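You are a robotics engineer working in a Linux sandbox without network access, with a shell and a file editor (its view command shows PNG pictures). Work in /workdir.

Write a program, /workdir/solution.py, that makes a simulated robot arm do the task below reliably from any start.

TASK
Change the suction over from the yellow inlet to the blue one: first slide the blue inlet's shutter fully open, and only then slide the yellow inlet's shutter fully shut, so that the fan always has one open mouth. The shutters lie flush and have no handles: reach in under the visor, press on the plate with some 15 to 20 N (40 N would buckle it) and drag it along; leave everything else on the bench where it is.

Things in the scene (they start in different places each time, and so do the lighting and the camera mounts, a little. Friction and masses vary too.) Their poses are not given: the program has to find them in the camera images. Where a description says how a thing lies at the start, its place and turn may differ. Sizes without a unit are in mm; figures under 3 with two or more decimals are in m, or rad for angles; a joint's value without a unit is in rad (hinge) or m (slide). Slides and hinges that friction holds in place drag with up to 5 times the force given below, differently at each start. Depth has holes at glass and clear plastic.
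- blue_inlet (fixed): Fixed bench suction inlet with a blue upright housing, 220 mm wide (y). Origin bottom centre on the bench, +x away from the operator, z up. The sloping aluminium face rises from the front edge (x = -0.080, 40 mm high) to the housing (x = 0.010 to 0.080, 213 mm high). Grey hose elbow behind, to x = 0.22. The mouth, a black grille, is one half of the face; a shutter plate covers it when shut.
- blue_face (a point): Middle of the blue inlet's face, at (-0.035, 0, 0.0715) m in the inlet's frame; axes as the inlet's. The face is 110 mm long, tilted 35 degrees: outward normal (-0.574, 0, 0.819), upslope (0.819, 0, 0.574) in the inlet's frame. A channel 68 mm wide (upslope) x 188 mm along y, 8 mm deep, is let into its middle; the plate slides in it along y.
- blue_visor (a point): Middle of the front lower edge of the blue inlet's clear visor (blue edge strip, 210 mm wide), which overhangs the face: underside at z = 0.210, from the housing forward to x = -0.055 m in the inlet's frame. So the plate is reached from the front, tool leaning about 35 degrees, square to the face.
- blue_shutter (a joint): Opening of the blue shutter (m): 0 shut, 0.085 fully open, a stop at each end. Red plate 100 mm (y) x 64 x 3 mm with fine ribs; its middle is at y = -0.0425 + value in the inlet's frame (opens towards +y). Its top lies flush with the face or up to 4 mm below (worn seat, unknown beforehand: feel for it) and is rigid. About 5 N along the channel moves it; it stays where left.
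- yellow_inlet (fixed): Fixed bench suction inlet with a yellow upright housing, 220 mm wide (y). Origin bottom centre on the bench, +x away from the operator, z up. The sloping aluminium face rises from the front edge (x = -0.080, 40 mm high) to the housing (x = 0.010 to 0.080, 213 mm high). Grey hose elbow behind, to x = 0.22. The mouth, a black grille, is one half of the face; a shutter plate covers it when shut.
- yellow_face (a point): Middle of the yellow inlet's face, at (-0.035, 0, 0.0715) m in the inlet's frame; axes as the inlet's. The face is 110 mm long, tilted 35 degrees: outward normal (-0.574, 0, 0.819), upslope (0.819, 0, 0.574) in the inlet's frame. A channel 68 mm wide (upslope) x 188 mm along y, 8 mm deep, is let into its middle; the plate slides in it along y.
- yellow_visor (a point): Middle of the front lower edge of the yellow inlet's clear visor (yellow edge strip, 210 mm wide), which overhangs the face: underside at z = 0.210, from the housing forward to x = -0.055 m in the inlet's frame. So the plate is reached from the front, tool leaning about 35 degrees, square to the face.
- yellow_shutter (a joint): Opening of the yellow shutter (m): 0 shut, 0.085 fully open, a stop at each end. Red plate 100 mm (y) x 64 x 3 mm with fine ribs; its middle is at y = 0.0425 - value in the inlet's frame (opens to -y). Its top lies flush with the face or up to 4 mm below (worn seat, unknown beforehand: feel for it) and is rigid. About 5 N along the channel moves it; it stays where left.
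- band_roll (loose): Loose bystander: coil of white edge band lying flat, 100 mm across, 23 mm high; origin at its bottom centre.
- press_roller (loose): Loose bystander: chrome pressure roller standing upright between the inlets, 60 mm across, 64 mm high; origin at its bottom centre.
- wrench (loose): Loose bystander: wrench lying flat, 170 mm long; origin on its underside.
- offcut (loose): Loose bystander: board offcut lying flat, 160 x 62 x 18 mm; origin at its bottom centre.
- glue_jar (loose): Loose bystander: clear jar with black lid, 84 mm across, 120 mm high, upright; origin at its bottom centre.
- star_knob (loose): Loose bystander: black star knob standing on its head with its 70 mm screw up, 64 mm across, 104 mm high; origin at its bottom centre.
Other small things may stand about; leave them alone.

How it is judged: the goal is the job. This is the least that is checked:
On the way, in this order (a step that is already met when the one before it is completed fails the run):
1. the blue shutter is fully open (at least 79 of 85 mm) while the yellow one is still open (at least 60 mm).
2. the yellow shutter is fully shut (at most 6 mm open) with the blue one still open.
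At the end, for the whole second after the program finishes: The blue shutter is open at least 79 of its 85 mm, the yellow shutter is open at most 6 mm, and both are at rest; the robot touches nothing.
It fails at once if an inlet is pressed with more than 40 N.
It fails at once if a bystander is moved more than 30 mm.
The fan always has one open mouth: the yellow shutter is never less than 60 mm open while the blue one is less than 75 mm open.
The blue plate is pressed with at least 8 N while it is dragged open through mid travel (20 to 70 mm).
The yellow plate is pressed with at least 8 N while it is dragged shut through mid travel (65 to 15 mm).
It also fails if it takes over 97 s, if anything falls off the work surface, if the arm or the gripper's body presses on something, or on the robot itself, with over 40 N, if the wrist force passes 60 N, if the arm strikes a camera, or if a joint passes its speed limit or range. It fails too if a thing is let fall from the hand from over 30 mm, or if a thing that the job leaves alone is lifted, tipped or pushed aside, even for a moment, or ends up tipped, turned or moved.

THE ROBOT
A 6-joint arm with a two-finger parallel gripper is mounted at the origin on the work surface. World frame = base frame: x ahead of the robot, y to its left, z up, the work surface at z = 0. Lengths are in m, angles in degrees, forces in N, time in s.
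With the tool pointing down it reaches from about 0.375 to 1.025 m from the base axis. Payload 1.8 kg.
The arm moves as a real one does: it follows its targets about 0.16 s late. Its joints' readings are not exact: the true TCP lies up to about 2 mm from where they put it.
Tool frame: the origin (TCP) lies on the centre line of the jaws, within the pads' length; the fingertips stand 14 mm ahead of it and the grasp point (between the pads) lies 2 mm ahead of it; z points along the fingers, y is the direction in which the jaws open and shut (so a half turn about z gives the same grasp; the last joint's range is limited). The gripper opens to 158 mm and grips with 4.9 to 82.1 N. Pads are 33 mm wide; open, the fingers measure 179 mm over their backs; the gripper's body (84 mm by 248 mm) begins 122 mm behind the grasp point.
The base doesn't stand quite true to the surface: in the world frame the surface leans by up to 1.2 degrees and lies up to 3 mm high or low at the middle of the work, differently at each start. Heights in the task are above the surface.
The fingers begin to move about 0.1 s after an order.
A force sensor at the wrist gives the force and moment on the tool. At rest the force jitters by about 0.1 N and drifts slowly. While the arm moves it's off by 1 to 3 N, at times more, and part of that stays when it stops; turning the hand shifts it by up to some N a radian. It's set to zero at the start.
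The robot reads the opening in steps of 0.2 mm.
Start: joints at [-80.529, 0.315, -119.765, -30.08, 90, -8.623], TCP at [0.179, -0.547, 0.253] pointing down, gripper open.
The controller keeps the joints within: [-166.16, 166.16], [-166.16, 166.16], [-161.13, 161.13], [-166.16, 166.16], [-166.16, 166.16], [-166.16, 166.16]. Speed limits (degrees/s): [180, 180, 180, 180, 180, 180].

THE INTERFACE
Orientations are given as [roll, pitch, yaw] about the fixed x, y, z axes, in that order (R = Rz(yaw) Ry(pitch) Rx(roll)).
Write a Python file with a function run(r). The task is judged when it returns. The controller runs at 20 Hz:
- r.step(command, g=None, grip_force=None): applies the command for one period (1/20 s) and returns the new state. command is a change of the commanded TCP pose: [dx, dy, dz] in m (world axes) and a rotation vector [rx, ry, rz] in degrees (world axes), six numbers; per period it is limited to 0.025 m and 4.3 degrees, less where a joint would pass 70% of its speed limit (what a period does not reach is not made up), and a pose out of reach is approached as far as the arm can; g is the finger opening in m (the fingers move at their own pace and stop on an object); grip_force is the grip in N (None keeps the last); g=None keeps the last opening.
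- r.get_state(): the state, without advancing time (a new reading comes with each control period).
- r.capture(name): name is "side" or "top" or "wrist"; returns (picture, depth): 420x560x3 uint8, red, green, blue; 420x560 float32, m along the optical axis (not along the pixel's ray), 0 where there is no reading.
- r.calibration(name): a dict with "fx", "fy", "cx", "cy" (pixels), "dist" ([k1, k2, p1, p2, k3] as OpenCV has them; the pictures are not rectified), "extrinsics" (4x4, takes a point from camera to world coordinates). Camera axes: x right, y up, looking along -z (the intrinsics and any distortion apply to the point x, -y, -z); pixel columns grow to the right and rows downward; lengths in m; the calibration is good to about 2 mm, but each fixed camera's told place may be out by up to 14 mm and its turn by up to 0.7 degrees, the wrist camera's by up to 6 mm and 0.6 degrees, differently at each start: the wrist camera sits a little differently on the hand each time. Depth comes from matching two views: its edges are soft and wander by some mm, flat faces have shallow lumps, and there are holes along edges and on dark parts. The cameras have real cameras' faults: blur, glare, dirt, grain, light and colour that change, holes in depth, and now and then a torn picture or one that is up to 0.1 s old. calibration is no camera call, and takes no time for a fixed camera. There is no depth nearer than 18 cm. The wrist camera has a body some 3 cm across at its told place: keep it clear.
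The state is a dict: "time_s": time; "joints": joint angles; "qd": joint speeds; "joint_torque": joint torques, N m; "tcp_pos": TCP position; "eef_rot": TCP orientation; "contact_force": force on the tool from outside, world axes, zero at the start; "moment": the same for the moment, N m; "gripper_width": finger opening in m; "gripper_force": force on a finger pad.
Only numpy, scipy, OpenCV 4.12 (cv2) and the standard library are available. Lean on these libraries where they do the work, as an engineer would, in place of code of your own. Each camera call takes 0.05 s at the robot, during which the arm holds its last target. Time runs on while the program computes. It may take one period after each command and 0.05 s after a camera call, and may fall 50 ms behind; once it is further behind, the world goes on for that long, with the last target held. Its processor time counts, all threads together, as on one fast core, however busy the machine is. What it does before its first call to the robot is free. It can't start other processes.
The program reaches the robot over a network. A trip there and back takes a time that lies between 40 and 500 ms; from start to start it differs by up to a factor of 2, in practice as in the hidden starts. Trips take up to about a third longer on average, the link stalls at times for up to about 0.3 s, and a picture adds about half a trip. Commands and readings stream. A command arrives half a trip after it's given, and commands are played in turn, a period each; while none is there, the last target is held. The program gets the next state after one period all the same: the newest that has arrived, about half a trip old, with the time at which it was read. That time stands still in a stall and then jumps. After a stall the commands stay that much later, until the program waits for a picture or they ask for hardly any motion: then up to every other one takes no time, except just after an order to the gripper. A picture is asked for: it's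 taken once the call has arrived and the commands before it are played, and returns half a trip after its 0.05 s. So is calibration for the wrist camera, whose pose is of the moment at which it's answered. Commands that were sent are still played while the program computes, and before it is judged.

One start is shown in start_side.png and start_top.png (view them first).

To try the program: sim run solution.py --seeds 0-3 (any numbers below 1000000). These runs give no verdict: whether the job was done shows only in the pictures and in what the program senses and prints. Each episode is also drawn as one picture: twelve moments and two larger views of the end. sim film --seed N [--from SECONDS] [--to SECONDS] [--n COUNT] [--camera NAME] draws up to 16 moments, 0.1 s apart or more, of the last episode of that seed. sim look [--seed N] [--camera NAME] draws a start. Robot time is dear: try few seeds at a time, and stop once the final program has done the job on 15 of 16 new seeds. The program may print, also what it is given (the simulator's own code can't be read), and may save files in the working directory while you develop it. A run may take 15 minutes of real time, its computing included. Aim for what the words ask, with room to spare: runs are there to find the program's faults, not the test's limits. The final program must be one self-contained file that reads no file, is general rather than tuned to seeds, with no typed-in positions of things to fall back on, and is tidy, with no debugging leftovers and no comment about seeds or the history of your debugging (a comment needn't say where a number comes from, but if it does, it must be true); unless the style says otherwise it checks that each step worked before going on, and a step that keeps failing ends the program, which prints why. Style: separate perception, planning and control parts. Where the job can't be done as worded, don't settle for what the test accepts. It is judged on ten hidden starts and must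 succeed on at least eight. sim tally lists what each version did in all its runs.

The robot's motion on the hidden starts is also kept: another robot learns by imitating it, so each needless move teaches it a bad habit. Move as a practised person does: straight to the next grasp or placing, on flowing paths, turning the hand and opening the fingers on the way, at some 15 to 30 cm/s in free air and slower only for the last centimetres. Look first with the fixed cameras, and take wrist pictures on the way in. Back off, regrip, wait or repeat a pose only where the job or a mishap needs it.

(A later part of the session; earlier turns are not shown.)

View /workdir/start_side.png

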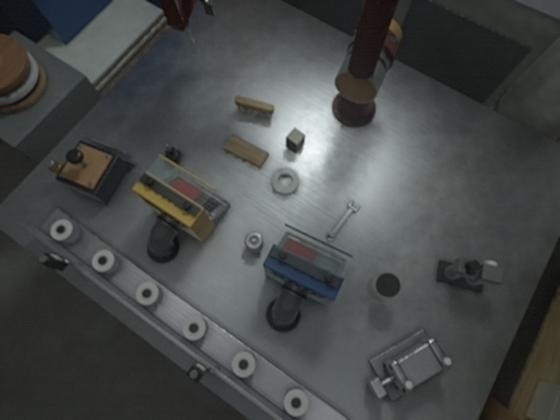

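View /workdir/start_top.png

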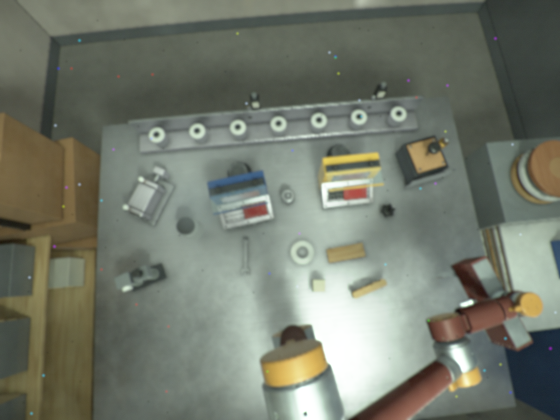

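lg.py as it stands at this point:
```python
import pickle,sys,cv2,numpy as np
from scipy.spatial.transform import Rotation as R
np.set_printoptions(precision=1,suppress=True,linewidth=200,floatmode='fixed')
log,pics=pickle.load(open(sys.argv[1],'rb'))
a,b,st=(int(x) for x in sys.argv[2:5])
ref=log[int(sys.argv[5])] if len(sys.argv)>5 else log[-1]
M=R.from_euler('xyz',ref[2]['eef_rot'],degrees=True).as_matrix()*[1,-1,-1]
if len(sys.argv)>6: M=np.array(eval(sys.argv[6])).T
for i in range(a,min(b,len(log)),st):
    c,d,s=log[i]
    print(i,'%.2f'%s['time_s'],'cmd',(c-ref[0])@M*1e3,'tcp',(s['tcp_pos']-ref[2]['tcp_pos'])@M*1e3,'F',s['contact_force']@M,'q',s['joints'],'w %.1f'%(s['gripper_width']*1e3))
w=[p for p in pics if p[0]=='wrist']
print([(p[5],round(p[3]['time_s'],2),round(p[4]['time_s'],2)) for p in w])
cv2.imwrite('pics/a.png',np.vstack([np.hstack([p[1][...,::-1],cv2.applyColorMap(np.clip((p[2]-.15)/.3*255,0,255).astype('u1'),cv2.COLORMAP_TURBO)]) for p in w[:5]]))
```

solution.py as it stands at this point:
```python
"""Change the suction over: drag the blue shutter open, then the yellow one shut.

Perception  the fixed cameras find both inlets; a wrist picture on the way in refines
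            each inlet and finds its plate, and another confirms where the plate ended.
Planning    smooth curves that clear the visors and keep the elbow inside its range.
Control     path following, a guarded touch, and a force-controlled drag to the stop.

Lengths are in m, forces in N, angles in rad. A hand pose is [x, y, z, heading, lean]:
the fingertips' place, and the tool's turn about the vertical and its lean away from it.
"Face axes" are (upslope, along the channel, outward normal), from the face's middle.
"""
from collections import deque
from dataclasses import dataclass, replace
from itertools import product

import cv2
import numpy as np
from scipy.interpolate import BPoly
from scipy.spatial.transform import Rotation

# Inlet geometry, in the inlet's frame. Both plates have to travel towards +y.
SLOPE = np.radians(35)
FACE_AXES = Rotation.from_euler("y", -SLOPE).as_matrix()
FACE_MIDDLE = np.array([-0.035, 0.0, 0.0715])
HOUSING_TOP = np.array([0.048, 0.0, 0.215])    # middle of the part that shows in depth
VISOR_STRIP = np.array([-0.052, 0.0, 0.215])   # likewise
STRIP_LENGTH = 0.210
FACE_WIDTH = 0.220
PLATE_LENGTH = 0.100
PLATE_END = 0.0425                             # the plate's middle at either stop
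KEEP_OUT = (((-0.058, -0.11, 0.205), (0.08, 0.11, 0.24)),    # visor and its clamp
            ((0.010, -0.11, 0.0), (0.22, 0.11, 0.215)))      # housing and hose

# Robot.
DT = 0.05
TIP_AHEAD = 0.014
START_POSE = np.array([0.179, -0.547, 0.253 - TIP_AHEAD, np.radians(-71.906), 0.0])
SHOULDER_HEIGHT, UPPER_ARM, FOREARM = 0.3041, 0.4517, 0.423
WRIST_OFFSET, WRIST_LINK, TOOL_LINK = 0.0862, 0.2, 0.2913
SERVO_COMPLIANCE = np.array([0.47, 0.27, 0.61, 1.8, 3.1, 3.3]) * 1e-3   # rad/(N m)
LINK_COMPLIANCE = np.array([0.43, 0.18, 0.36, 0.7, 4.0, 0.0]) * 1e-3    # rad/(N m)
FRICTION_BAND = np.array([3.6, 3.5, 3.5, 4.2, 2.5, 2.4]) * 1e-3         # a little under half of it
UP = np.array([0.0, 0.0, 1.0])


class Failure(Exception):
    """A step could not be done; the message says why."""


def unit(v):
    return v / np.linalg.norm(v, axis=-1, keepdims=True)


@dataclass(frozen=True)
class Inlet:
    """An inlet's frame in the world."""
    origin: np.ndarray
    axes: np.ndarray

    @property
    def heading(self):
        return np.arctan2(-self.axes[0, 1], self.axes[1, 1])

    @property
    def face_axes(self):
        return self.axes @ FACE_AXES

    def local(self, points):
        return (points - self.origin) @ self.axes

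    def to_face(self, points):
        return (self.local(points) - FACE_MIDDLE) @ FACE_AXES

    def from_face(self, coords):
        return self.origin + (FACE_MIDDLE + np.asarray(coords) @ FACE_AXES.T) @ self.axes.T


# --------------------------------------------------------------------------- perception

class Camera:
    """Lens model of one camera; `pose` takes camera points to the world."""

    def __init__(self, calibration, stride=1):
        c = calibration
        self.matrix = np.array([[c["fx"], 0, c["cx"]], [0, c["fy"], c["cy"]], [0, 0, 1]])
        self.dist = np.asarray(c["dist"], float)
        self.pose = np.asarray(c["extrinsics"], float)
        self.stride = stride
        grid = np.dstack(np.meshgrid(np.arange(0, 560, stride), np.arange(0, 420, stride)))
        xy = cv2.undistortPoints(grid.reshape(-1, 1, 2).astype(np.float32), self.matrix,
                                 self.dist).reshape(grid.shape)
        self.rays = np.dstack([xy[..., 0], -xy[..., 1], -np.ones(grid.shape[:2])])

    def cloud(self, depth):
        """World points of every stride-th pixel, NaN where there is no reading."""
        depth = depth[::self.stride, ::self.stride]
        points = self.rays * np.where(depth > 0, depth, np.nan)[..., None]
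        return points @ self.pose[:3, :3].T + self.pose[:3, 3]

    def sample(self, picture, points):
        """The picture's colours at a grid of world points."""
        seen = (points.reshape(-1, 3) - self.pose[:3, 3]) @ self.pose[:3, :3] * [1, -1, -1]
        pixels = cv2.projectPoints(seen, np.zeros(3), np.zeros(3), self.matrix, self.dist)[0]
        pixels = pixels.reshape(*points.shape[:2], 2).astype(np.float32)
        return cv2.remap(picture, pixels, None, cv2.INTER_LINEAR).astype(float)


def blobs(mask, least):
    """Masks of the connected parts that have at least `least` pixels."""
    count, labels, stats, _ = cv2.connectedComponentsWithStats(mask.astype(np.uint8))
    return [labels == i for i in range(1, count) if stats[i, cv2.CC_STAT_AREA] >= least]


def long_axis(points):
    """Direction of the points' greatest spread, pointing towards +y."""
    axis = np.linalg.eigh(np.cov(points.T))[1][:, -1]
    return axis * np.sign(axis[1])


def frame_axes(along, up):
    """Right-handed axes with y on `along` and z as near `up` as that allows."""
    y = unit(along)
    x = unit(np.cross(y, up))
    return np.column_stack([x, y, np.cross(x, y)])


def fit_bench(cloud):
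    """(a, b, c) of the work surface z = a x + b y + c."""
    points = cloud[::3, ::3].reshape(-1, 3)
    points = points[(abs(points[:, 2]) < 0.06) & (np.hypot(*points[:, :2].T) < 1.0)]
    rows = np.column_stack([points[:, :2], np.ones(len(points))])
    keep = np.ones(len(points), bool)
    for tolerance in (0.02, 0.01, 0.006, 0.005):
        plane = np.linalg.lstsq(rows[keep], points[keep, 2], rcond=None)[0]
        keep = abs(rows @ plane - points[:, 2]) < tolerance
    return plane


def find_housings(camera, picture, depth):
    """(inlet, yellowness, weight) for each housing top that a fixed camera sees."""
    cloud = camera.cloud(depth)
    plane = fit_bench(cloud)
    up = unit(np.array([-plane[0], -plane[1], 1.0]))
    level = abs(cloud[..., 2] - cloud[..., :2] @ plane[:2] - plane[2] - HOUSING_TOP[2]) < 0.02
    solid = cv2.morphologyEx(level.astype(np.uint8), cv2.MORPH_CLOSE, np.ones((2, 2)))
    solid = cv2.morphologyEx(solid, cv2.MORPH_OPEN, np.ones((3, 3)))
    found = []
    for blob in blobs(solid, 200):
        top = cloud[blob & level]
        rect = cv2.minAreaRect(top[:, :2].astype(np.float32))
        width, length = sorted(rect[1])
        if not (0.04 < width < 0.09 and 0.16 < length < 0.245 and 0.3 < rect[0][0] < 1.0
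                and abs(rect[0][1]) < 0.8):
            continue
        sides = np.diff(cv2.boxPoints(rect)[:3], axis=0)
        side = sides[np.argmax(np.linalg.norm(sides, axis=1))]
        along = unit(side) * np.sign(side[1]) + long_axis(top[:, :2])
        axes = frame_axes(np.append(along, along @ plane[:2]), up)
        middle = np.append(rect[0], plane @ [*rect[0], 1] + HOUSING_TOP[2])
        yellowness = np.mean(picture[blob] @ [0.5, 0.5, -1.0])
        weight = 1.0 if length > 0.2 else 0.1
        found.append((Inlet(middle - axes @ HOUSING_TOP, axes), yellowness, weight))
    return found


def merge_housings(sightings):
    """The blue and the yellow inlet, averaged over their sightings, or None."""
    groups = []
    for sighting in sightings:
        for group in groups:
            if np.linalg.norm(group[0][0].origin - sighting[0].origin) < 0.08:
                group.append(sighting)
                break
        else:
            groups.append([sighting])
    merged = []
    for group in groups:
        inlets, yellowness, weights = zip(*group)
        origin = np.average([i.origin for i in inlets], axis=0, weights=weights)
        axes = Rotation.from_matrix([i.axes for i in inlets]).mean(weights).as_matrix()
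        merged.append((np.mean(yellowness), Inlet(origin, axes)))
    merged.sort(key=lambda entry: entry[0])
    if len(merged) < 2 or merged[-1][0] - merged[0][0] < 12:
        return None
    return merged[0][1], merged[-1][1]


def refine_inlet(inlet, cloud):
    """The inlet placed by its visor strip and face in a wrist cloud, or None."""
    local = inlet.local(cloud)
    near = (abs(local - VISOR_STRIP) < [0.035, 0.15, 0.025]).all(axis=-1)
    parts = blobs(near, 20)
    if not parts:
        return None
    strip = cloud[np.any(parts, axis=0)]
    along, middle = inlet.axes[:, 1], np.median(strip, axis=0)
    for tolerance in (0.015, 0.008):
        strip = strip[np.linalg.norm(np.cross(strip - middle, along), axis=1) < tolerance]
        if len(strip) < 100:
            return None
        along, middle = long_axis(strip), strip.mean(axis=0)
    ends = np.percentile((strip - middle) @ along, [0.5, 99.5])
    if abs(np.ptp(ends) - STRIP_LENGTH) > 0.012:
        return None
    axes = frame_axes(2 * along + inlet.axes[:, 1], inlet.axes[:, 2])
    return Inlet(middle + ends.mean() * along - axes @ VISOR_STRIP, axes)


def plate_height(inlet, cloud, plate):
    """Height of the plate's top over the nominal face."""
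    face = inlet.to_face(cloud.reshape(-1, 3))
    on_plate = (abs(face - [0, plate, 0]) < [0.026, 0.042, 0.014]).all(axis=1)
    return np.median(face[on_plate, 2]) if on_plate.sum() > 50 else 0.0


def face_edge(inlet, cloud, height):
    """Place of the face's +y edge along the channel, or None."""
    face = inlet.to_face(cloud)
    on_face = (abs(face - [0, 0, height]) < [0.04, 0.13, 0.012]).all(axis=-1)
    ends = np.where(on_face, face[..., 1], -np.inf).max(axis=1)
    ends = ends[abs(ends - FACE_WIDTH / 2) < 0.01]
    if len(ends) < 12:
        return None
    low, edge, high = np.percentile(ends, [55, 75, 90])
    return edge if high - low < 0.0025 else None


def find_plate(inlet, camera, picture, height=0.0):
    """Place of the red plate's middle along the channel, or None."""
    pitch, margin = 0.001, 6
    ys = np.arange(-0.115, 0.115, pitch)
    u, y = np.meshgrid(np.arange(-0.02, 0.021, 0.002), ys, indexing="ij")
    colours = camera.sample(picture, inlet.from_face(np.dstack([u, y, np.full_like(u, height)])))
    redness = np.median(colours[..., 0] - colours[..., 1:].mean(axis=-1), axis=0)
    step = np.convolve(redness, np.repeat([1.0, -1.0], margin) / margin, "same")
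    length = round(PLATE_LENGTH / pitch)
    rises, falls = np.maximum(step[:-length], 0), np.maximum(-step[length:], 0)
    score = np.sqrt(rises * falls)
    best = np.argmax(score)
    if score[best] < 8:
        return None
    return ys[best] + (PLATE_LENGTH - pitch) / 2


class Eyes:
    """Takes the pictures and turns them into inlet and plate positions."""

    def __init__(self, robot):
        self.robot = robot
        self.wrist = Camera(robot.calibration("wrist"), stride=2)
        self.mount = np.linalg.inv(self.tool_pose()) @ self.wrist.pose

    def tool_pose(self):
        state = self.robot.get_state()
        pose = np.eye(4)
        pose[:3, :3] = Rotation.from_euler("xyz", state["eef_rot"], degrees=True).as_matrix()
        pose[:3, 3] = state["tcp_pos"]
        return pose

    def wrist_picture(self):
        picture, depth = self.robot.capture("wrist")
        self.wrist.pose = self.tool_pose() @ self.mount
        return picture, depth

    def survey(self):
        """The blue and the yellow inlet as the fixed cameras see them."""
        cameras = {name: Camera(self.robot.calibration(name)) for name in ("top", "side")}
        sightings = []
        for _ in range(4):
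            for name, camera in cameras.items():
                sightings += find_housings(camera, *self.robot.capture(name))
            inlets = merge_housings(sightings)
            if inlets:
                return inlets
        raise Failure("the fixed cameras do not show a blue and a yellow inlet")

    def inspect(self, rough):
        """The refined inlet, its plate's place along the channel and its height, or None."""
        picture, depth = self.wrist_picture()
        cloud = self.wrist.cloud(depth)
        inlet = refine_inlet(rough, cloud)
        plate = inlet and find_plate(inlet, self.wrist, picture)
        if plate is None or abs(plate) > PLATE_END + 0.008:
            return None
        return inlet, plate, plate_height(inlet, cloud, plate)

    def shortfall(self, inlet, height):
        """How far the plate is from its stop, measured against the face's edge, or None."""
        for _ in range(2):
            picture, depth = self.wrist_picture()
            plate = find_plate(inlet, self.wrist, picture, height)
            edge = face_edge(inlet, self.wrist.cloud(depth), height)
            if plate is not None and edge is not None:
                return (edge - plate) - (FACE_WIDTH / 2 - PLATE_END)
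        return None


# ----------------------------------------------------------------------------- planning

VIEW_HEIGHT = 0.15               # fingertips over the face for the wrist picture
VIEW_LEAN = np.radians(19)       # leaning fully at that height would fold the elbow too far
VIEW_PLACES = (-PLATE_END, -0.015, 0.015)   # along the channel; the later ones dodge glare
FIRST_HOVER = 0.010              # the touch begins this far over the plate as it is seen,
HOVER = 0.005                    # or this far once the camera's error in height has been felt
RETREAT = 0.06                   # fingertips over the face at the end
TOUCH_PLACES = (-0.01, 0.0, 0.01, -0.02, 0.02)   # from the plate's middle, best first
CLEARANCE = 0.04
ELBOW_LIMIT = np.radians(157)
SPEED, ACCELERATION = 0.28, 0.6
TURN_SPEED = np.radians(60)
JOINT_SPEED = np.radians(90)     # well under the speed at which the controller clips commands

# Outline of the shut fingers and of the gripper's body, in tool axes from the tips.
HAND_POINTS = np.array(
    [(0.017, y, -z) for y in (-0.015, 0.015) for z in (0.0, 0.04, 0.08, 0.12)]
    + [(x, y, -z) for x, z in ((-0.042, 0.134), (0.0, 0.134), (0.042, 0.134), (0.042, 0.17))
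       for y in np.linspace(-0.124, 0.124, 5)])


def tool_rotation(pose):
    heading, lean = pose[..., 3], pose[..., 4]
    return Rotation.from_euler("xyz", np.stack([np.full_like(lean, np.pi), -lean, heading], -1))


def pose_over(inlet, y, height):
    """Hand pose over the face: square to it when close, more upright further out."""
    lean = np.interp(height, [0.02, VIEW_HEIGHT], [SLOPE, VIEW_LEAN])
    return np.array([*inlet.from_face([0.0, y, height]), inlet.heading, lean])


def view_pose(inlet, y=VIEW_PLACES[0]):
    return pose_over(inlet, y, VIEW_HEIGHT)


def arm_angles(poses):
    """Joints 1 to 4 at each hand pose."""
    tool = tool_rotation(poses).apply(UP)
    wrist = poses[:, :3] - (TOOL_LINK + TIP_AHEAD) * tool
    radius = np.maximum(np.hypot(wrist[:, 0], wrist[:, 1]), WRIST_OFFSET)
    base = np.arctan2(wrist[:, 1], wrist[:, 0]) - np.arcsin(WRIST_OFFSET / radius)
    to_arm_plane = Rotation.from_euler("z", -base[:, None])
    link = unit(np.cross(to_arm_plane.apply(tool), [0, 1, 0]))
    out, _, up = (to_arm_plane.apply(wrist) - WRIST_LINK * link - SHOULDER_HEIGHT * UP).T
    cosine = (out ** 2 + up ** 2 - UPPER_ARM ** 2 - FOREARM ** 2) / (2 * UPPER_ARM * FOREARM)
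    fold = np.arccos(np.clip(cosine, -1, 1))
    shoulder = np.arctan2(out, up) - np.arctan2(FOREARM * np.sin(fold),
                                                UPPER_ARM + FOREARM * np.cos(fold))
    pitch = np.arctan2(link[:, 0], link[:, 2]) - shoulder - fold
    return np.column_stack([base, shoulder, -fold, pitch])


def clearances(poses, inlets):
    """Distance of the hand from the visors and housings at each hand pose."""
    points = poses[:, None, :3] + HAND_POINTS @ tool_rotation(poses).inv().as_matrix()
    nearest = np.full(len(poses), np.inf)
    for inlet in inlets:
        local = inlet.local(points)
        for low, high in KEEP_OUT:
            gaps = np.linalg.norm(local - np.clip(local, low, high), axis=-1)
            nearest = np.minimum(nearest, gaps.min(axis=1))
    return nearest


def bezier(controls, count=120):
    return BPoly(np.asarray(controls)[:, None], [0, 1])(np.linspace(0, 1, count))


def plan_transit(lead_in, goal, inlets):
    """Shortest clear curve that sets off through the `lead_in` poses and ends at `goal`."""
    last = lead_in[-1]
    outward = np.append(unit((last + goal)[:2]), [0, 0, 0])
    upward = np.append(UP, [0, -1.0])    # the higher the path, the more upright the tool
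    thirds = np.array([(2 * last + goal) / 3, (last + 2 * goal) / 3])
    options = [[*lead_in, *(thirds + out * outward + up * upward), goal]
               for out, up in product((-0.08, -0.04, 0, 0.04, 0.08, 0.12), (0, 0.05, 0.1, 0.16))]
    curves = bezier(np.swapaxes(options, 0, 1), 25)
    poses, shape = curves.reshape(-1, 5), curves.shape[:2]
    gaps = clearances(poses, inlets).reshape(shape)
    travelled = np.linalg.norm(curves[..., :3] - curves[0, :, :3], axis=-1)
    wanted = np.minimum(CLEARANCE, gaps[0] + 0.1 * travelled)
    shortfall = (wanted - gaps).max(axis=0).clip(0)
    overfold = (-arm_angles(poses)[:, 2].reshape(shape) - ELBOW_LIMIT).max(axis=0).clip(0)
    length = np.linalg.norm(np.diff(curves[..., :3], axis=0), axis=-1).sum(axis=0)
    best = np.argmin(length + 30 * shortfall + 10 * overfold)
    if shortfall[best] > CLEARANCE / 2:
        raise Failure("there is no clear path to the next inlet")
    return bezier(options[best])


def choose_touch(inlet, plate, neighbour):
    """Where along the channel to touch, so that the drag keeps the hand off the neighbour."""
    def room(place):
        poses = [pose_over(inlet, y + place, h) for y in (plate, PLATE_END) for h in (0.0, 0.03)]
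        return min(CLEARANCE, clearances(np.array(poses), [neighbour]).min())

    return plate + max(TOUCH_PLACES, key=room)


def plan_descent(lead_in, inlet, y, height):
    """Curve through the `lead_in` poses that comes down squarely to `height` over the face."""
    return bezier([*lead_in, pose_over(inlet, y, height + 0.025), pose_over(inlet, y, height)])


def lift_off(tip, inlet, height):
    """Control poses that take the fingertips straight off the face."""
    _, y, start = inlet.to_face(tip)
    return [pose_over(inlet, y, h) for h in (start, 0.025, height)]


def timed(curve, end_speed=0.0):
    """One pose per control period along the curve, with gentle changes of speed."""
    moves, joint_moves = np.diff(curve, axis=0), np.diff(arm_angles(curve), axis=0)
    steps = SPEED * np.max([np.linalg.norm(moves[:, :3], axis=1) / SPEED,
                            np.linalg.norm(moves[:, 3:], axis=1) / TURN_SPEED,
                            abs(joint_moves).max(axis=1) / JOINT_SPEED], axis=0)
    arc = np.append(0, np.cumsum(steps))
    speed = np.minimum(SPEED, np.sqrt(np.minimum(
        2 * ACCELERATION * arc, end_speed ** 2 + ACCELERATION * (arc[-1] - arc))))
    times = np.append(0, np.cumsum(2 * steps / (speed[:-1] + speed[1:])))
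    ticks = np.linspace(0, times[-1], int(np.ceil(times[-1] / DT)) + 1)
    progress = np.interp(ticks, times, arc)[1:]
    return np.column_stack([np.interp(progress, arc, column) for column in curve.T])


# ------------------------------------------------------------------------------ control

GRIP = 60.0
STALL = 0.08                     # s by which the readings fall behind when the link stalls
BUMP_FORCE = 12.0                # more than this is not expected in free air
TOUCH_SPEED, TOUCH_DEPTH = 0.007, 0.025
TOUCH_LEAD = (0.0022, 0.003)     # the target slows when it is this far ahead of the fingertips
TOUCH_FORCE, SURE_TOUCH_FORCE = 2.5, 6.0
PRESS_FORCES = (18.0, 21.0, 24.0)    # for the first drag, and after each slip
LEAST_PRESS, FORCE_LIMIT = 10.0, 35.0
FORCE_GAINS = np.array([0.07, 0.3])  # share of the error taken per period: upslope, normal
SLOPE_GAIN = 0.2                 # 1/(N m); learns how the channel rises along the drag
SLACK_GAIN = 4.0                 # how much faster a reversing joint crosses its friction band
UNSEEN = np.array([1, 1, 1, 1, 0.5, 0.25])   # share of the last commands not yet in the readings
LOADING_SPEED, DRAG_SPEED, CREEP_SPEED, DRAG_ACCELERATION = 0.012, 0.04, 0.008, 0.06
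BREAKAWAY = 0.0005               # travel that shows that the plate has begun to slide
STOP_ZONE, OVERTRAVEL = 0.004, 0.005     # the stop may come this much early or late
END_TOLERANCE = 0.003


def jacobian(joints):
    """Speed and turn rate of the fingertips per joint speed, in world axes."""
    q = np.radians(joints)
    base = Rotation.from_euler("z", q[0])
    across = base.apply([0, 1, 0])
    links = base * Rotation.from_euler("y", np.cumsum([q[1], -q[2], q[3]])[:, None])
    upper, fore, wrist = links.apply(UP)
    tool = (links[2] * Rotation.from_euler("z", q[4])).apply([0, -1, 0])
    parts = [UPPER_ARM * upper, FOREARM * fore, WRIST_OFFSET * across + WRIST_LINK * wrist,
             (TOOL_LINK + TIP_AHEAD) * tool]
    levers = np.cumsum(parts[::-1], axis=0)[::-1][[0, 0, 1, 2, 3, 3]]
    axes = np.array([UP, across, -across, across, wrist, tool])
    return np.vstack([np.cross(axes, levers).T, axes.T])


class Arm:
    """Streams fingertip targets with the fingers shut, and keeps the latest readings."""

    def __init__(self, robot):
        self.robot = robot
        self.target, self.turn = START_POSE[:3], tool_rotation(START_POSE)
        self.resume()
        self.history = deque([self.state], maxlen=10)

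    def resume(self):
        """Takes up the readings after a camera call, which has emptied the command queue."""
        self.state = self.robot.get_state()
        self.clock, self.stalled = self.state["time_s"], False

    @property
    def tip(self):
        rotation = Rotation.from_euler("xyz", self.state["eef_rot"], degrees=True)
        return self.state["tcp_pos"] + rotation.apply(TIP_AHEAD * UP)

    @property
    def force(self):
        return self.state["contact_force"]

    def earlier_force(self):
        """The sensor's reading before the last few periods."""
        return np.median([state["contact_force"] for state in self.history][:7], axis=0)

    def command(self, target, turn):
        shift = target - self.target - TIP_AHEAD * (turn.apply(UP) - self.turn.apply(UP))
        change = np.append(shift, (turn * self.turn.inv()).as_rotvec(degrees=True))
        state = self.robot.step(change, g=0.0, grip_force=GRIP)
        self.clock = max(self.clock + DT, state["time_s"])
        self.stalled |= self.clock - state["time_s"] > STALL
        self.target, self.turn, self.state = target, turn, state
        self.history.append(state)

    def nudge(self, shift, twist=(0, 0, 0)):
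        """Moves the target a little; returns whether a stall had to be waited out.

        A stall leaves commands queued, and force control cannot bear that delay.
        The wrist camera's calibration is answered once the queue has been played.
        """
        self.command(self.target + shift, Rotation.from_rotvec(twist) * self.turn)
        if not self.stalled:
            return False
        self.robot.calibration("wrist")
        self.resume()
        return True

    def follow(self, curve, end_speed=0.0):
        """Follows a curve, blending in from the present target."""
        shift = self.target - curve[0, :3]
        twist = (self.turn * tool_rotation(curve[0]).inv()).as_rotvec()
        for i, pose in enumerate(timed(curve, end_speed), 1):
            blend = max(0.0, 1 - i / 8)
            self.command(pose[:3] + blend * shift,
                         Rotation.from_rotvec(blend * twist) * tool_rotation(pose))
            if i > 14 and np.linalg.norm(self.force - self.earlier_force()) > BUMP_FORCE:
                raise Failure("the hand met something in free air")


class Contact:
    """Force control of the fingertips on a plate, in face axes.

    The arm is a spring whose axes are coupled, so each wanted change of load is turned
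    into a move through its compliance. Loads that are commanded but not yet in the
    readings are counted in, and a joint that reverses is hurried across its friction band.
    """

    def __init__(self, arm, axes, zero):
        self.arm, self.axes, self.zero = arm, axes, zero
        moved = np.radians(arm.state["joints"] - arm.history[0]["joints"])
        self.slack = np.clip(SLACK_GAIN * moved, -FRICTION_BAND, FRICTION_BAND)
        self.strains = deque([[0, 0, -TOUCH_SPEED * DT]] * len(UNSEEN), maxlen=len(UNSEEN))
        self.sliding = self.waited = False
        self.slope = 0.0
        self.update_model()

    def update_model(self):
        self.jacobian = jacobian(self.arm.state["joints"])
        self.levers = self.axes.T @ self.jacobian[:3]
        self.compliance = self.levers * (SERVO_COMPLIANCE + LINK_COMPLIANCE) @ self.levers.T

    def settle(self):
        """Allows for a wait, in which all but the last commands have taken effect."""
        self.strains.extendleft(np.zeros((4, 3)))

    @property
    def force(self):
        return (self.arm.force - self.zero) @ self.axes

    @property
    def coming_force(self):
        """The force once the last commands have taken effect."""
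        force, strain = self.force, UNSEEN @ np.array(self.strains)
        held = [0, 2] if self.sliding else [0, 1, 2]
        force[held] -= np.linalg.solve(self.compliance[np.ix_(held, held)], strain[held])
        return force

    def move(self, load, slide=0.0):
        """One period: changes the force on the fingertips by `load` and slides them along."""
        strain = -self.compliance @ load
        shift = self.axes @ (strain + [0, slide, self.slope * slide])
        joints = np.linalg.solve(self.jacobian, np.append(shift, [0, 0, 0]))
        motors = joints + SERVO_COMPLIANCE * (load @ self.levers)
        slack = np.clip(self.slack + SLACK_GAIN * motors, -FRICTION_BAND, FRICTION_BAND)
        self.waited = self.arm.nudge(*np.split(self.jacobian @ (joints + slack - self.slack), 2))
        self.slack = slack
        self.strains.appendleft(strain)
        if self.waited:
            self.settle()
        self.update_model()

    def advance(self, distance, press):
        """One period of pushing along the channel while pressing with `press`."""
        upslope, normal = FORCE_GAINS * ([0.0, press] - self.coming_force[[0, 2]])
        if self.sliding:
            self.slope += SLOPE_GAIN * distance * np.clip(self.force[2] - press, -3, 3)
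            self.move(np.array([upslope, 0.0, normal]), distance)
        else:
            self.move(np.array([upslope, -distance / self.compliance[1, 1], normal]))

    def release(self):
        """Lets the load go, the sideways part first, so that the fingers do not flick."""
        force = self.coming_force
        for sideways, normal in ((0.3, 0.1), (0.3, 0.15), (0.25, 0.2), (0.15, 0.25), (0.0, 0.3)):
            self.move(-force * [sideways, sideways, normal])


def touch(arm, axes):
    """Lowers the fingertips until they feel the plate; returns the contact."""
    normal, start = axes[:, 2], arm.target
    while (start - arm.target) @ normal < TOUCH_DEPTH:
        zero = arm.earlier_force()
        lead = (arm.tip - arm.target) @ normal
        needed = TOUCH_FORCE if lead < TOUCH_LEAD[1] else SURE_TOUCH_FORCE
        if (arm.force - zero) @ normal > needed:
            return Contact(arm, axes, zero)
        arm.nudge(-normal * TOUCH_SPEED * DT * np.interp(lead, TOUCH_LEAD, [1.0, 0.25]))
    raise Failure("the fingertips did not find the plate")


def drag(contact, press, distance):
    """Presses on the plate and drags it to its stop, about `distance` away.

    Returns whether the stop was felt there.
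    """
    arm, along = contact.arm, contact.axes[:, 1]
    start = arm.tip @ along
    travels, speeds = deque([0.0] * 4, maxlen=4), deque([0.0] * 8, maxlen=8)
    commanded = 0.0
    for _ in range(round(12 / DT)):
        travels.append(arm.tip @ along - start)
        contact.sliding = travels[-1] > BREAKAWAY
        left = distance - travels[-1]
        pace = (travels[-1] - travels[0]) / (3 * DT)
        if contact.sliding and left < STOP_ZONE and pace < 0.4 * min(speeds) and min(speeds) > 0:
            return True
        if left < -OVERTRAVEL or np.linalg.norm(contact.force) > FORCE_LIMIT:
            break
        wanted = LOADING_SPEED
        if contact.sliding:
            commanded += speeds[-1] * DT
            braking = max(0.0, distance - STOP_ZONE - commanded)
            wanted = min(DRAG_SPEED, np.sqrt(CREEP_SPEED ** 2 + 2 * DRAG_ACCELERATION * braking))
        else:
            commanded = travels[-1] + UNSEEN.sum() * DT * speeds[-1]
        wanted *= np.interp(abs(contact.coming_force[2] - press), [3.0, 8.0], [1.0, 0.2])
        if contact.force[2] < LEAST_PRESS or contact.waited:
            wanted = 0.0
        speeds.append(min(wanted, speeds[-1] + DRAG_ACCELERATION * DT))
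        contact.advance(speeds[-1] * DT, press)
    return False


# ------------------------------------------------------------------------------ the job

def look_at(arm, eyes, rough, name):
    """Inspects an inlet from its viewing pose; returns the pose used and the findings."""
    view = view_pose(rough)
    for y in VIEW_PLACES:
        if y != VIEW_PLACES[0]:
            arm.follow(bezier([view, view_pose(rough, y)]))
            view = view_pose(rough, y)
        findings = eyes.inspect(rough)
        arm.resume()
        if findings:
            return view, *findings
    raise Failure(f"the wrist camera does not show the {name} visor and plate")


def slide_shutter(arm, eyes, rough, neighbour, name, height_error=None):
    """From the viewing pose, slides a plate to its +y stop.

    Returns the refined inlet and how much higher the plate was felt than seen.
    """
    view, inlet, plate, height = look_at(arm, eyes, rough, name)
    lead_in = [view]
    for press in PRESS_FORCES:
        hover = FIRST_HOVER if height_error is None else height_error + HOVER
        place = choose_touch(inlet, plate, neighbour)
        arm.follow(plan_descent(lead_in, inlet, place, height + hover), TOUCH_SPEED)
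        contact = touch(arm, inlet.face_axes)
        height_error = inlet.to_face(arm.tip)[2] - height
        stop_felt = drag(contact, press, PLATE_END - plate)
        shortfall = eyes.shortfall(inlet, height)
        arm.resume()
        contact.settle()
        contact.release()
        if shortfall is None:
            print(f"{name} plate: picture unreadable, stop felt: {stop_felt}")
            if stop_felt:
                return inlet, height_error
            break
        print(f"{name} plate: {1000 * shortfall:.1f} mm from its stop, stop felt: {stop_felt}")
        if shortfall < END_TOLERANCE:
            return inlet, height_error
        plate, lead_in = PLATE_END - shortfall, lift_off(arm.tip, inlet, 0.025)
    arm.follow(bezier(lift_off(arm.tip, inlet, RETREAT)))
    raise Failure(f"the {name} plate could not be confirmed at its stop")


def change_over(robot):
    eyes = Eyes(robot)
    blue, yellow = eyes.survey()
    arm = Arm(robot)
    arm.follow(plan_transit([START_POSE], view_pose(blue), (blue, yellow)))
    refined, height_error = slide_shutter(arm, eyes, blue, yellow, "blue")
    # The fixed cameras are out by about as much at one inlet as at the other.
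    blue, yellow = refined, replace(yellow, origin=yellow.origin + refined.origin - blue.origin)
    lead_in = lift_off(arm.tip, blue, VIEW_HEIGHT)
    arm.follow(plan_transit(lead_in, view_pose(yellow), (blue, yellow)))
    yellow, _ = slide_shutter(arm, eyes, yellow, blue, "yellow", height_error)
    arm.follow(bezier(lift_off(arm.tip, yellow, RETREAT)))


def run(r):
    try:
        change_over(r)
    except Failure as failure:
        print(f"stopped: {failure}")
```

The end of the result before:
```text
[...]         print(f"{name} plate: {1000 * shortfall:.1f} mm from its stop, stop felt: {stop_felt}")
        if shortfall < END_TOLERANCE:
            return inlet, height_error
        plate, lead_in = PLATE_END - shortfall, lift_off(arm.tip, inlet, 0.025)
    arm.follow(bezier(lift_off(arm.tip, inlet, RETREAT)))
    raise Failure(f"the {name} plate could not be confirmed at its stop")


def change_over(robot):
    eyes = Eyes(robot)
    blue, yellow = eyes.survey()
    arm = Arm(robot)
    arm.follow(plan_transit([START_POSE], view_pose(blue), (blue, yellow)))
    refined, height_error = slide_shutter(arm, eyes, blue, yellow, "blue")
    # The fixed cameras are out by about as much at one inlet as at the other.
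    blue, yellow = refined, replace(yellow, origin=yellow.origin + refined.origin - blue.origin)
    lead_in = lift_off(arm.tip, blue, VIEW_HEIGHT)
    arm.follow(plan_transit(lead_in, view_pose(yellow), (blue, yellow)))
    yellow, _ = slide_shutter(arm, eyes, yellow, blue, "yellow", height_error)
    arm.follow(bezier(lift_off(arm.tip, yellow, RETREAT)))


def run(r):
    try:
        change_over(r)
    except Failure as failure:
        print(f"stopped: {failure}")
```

```bash
cd /workdir; python3 - <<'E'
s=open('solution.py').read()
def rep(a,b):
    global s
    assert s.count(a)==1,a
    s=s.replace(a,b)
rep("FRICTION_BAND = np.array([3.6, 3.5, 3.5, 4.2, 2.5, 2.4]) * 1e-3         # a little under half of it","# How far a joint's target must lead to overcome friction, set low to avoid chatter.\nFRICTION_BAND = np.array([3.6, 3.5, 3.5, 4.2, 2.5, 2.4]) * 1e-3")
rep("placed by its visor strip and face in","placed by its visor's edge strip in")
rep("# likewise","# middle of the visor's coloured edge")
rep("# The fixed cameras are out by about as much at one inlet as at the other.","# Most of the fixed cameras' error is common to both inlets.")
open('solution.py','w').write(s)
E
sim run solution.py --seeds 100-107 | grep -v -e printed: 
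```

```text
seed 100: ran (25.24 s, 0.07 s of it while the program computed)
  peaks (forces smoothed over 0.04 s; joint_speed as a share of its limit): {'wrist_N': 26.88, 'joint_speed': 0.41}
    blue plate: -0.8 mm from its stop, stop felt: True
    yellow plate: -0.8 mm from its stop, stop felt: True
seed 101: ran (22.67 s, 0.07 s of it while the program computed)
  peaks (forces smoothed over 0.04 s; joint_speed as a share of its limit): {'wrist_N': 25.9, 'joint_speed': 0.49}
    blue plate: -0.8 mm from its stop, stop felt: True
    yellow plate: -0.4 mm from its stop, stop felt: True
seed 102: ran (23.5 s, 0.07 s of it while the program computed)
  peaks (forces smoothed over 0.04 s; joint_speed as a share of its limit): {'wrist_N': 25.64, 'joint_speed': 0.45}
    blue plate: -0.2 mm from its stop, stop felt: True
    yellow plate: -0.1 mm from its stop, stop felt: True
seed 103: ran (23.06 s, 0.07 s of it while the program computed)
  peaks (forces smoothed over 0.04 s; joint_speed as a share of its limit): {'wrist_N': 27.01, 'joint_speed': 0.42}
    blue plate: 0.1 mm from its stop, stop felt: True
    yellow plate: -0.6 mm from its stop, stop felt: True
seed 104: ran (24.8 s, 0.05 s of it while the program computed)
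  peaks (forces smoothed over 0.04 s; joint_speed as a share of its limit): {'wrist_N': 27.69, 'joint_speed': 0.43}
    blue plate: -0.0 mm from its stop, stop felt: True
    yellow plate: -0.5 mm from its stop, stop felt: True
seed 105: ran (24.51 s, 0.06 s of it while the program computed)
  peaks (forces smoothed over 0.04 s; joint_speed as a share of its limit): {'wrist_N': 26.53, 'joint_speed': 0.41}
    blue plate: -0.4 mm from its stop, stop felt: True
    yellow plate: 0.0 mm from its stop, stop felt: True
seed 106: ran (24.11 s, 0.07 s of it while the program computed)
  peaks (forces smoothed over 0.04 s; joint_speed as a share of its limit): {'wrist_N': 27.73, 'joint_speed': 0.41}
    blue plate: 0.1 mm from its stop, stop felt: True
    yellow plate: -0.6 mm from its stop, stop felt: True
seed 107: ran (24.07 s, 0.06 s of it while the program computed)
  peaks (forces smoothed over 0.04 s; joint_speed as a share of its limit): {'wrist_N': 26.8, 'joint_speed': 0.42}
    blue plate: -0.7 mm from its stop, stop felt: True
    yellow plate: -1.1 mm from its stop, stop felt: True
seed 100 drawn, picture: /workdir/pics/film_50_100.png
seed 101 drawn, picture: /workdir/pics/film_50_101.png
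seed 102 drawn, picture: /workdir/pics/film_50_102.png
seed 103 drawn, picture: /workdir/pics/film_50_103.png
seed 104 drawn, picture: /workdir/pics/film_50_104.png
seed 105 drawn, picture: /workdir/pics/film_50_105.png
seed 106 drawn, picture: /workdir/pics/film_50_106.png
seed 107 drawn, picture: /workdir/pics/film_50_107.png
8 run
```

```bash
cd /workdir; sim run solution.py --seeds 108-115 | grep -v -e printed: -e drawn; sim tally; python3 - <<'E'
import cv2,glob,numpy as np
fs=sorted(glob.glob('pics/film_*_1[01][0-9].png'),key=lambda f:f[-7:]);print(len(fs))
t=[]
for f in fs:
    im=cv2.imread(f);a=cv2.resize(im[780:1020,130:530],(300,180));b=cv2.resize(im[790:1010,720:1080],(300,180),interpolation=cv2.INTER_CUBIC);o=np.hstack([a,b]);cv2.putText(o,f[-7:-4],(3,15),0,.5,(0,255,0),2);t.append(o)
t+=[t[0]*0]*2
cv2.imwrite('pics/a.png',np.vstack([np.hstack(t[i:i+3]) for i in range(0,18,3)]))
E
```

View /workdir/pics/a.png

```text
seed 108: ran (25.43 s, 0.07 s of it while the program computed)
  peaks (forces smoothed over 0.04 s; joint_speed as a share of its limit): {'wrist_N': 29.21, 'joint_speed': 0.4}
    blue plate: -0.1 mm from its stop, stop felt: True
    yellow plate: -1.4 mm from its stop, stop felt: True
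seed 109: ran (23.1 s, 0.07 s of it while the program computed)
  peaks (forces smoothed over 0.04 s; joint_speed as a share of its limit): {'wrist_N': 24.65, 'joint_speed': 0.47}
    blue plate: 0.4 mm from its stop, stop felt: True
    yellow plate: -0.6 mm from its stop, stop felt: True
seed 110: ran (22.93 s, 0.07 s of it while the program computed)
  peaks (forces smoothed over 0.04 s; joint_speed as a share of its limit): {'wrist_N': 26.64, 'joint_speed': 0.47}
    blue plate: -0.6 mm from its stop, stop felt: True
    yellow plate: -0.3 mm from its stop, stop felt: True
seed 111: ran (25.73 s, 0.07 s of it while the program computed)
  peaks (forces smoothed over 0.04 s; joint_speed as a share of its limit): {'wrist_N': 27.0, 'joint_speed': 0.48}
    blue plate: -1.0 mm from its stop, stop felt: True
    yellow plate: -0.5 mm from its stop, stop felt: True
seed 112: ran (23.72 s, 0.05 s of it while the program computed)
  peaks (forces smoothed over 0.04 s; joint_speed as a share of its limit): {'wrist_N': 24.72, 'joint_speed': 0.44}
    blue plate: -0.7 mm from its stop, stop felt: True
    yellow plate: -0.2 mm from its stop, stop felt: True
seed 113: ran (24.31 s, 0.05 s of it while the program computed)
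  peaks (forces smoothed over 0.04 s; joint_speed as a share of its limit): {'wrist_N': 24.4, 'joint_speed': 0.43}
    blue plate: 0.2 mm from its stop, stop felt: True
    yellow plate: 0.7 mm from its stop, stop felt: True
seed 114: ran (21.91 s, 0.06 s of it while the program computed)
  peaks (forces smoothed over 0.04 s; joint_speed as a share of its limit): {'wrist_N': 24.57, 'joint_speed': 0.48}
    blue plate: -0.7 mm from its stop, stop felt: True
    yellow plate: -0.5 mm from its stop, stop felt: True
seed 115: ran (22.05 s, 0.06 s of it while the program computed)
  peaks (forces smoothed over 0.04 s; joint_speed as a share of its limit): {'wrist_N': 27.66, 'joint_speed': 0.41}
    blue plate: -0.9 mm from its stop, stop felt: True
    yellow plate: -0.5 mm from its stop, stop felt: True
8 run
version 1, grab.py: 6 runs, on seeds 0-5; peak wrist force 2 N, highest fall 0 mm, largest shift of a thing to be left alone 0 mm
version 2, ex1.py: 1 runs, on seeds 0; peak wrist force 41 N, highest fall 0 mm, largest shift of a thing to be left alone 0 mm
version 3, grab2.py: 20 runs, on seeds 6-25; peak wrist force 2 N, highest fall 0 mm, largest shift of a thing to be left alone 0 mm
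version 4, dev.py: 2 runs, on seeds 0-1; peak wrist force 34 N, highest fall 0 mm, largest shift of a thing to be left alone 0 mm
version 5, dev.py: 4 runs, on seeds 1-4; peak wrist force 28 N, highest fall 0 mm, largest shift of a thing to be left alone 0 mm
version 6, dev.py: 6 runs, on seeds 5-10; peak wrist force 29 N, highest fall 0 mm, largest shift of a thing to be left alone 0 mm
version 7, stress.py: 1 runs, on seeds 10; peak wrist force 29 N, highest fall 0 mm, largest shift of a thing to be left alone 0 mm
version 8, dev.py: 2 runs, on seeds 5,23; peak wrist force 27 N, highest fall 0 mm, largest shift of a thing to be left alone 0 mm
version 9, solution.py as it stands: 16 runs, on seeds 100-115; peak wrist force 29 N, highest fall 0 mm, largest shift of a thing to be left alone 0 mm
16
```

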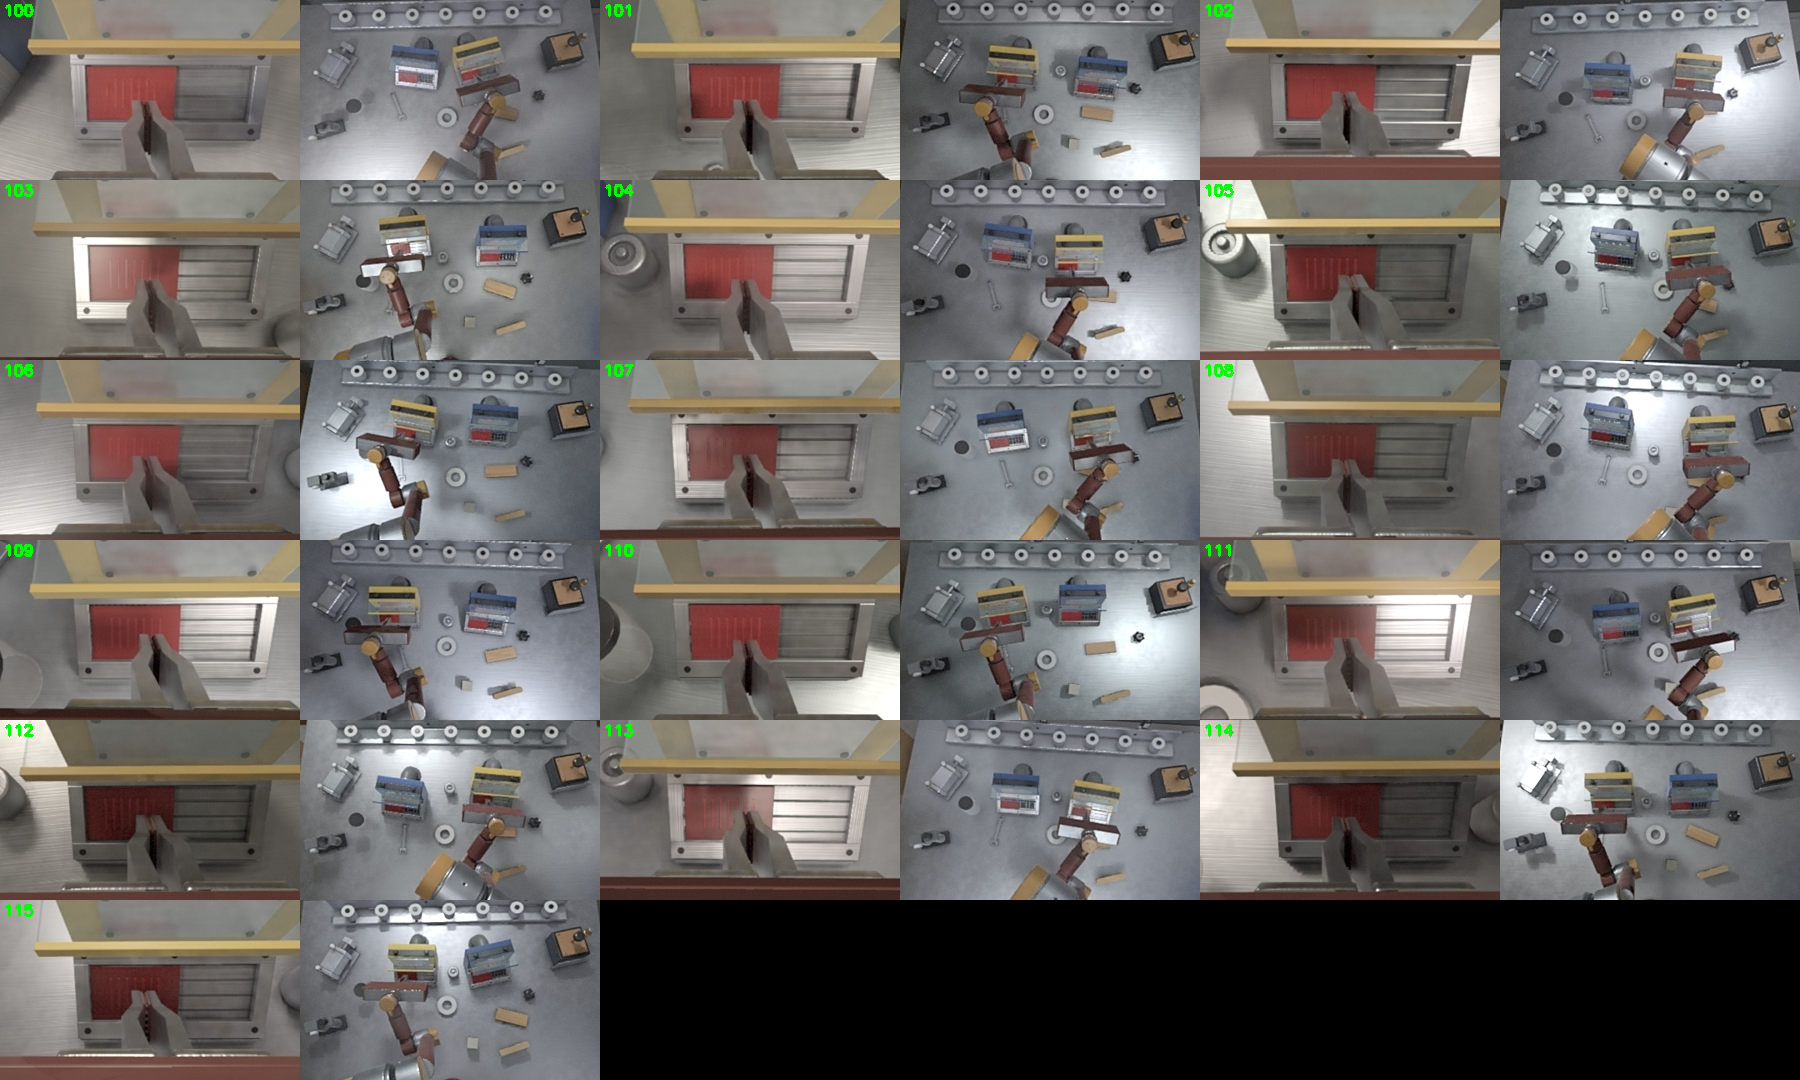

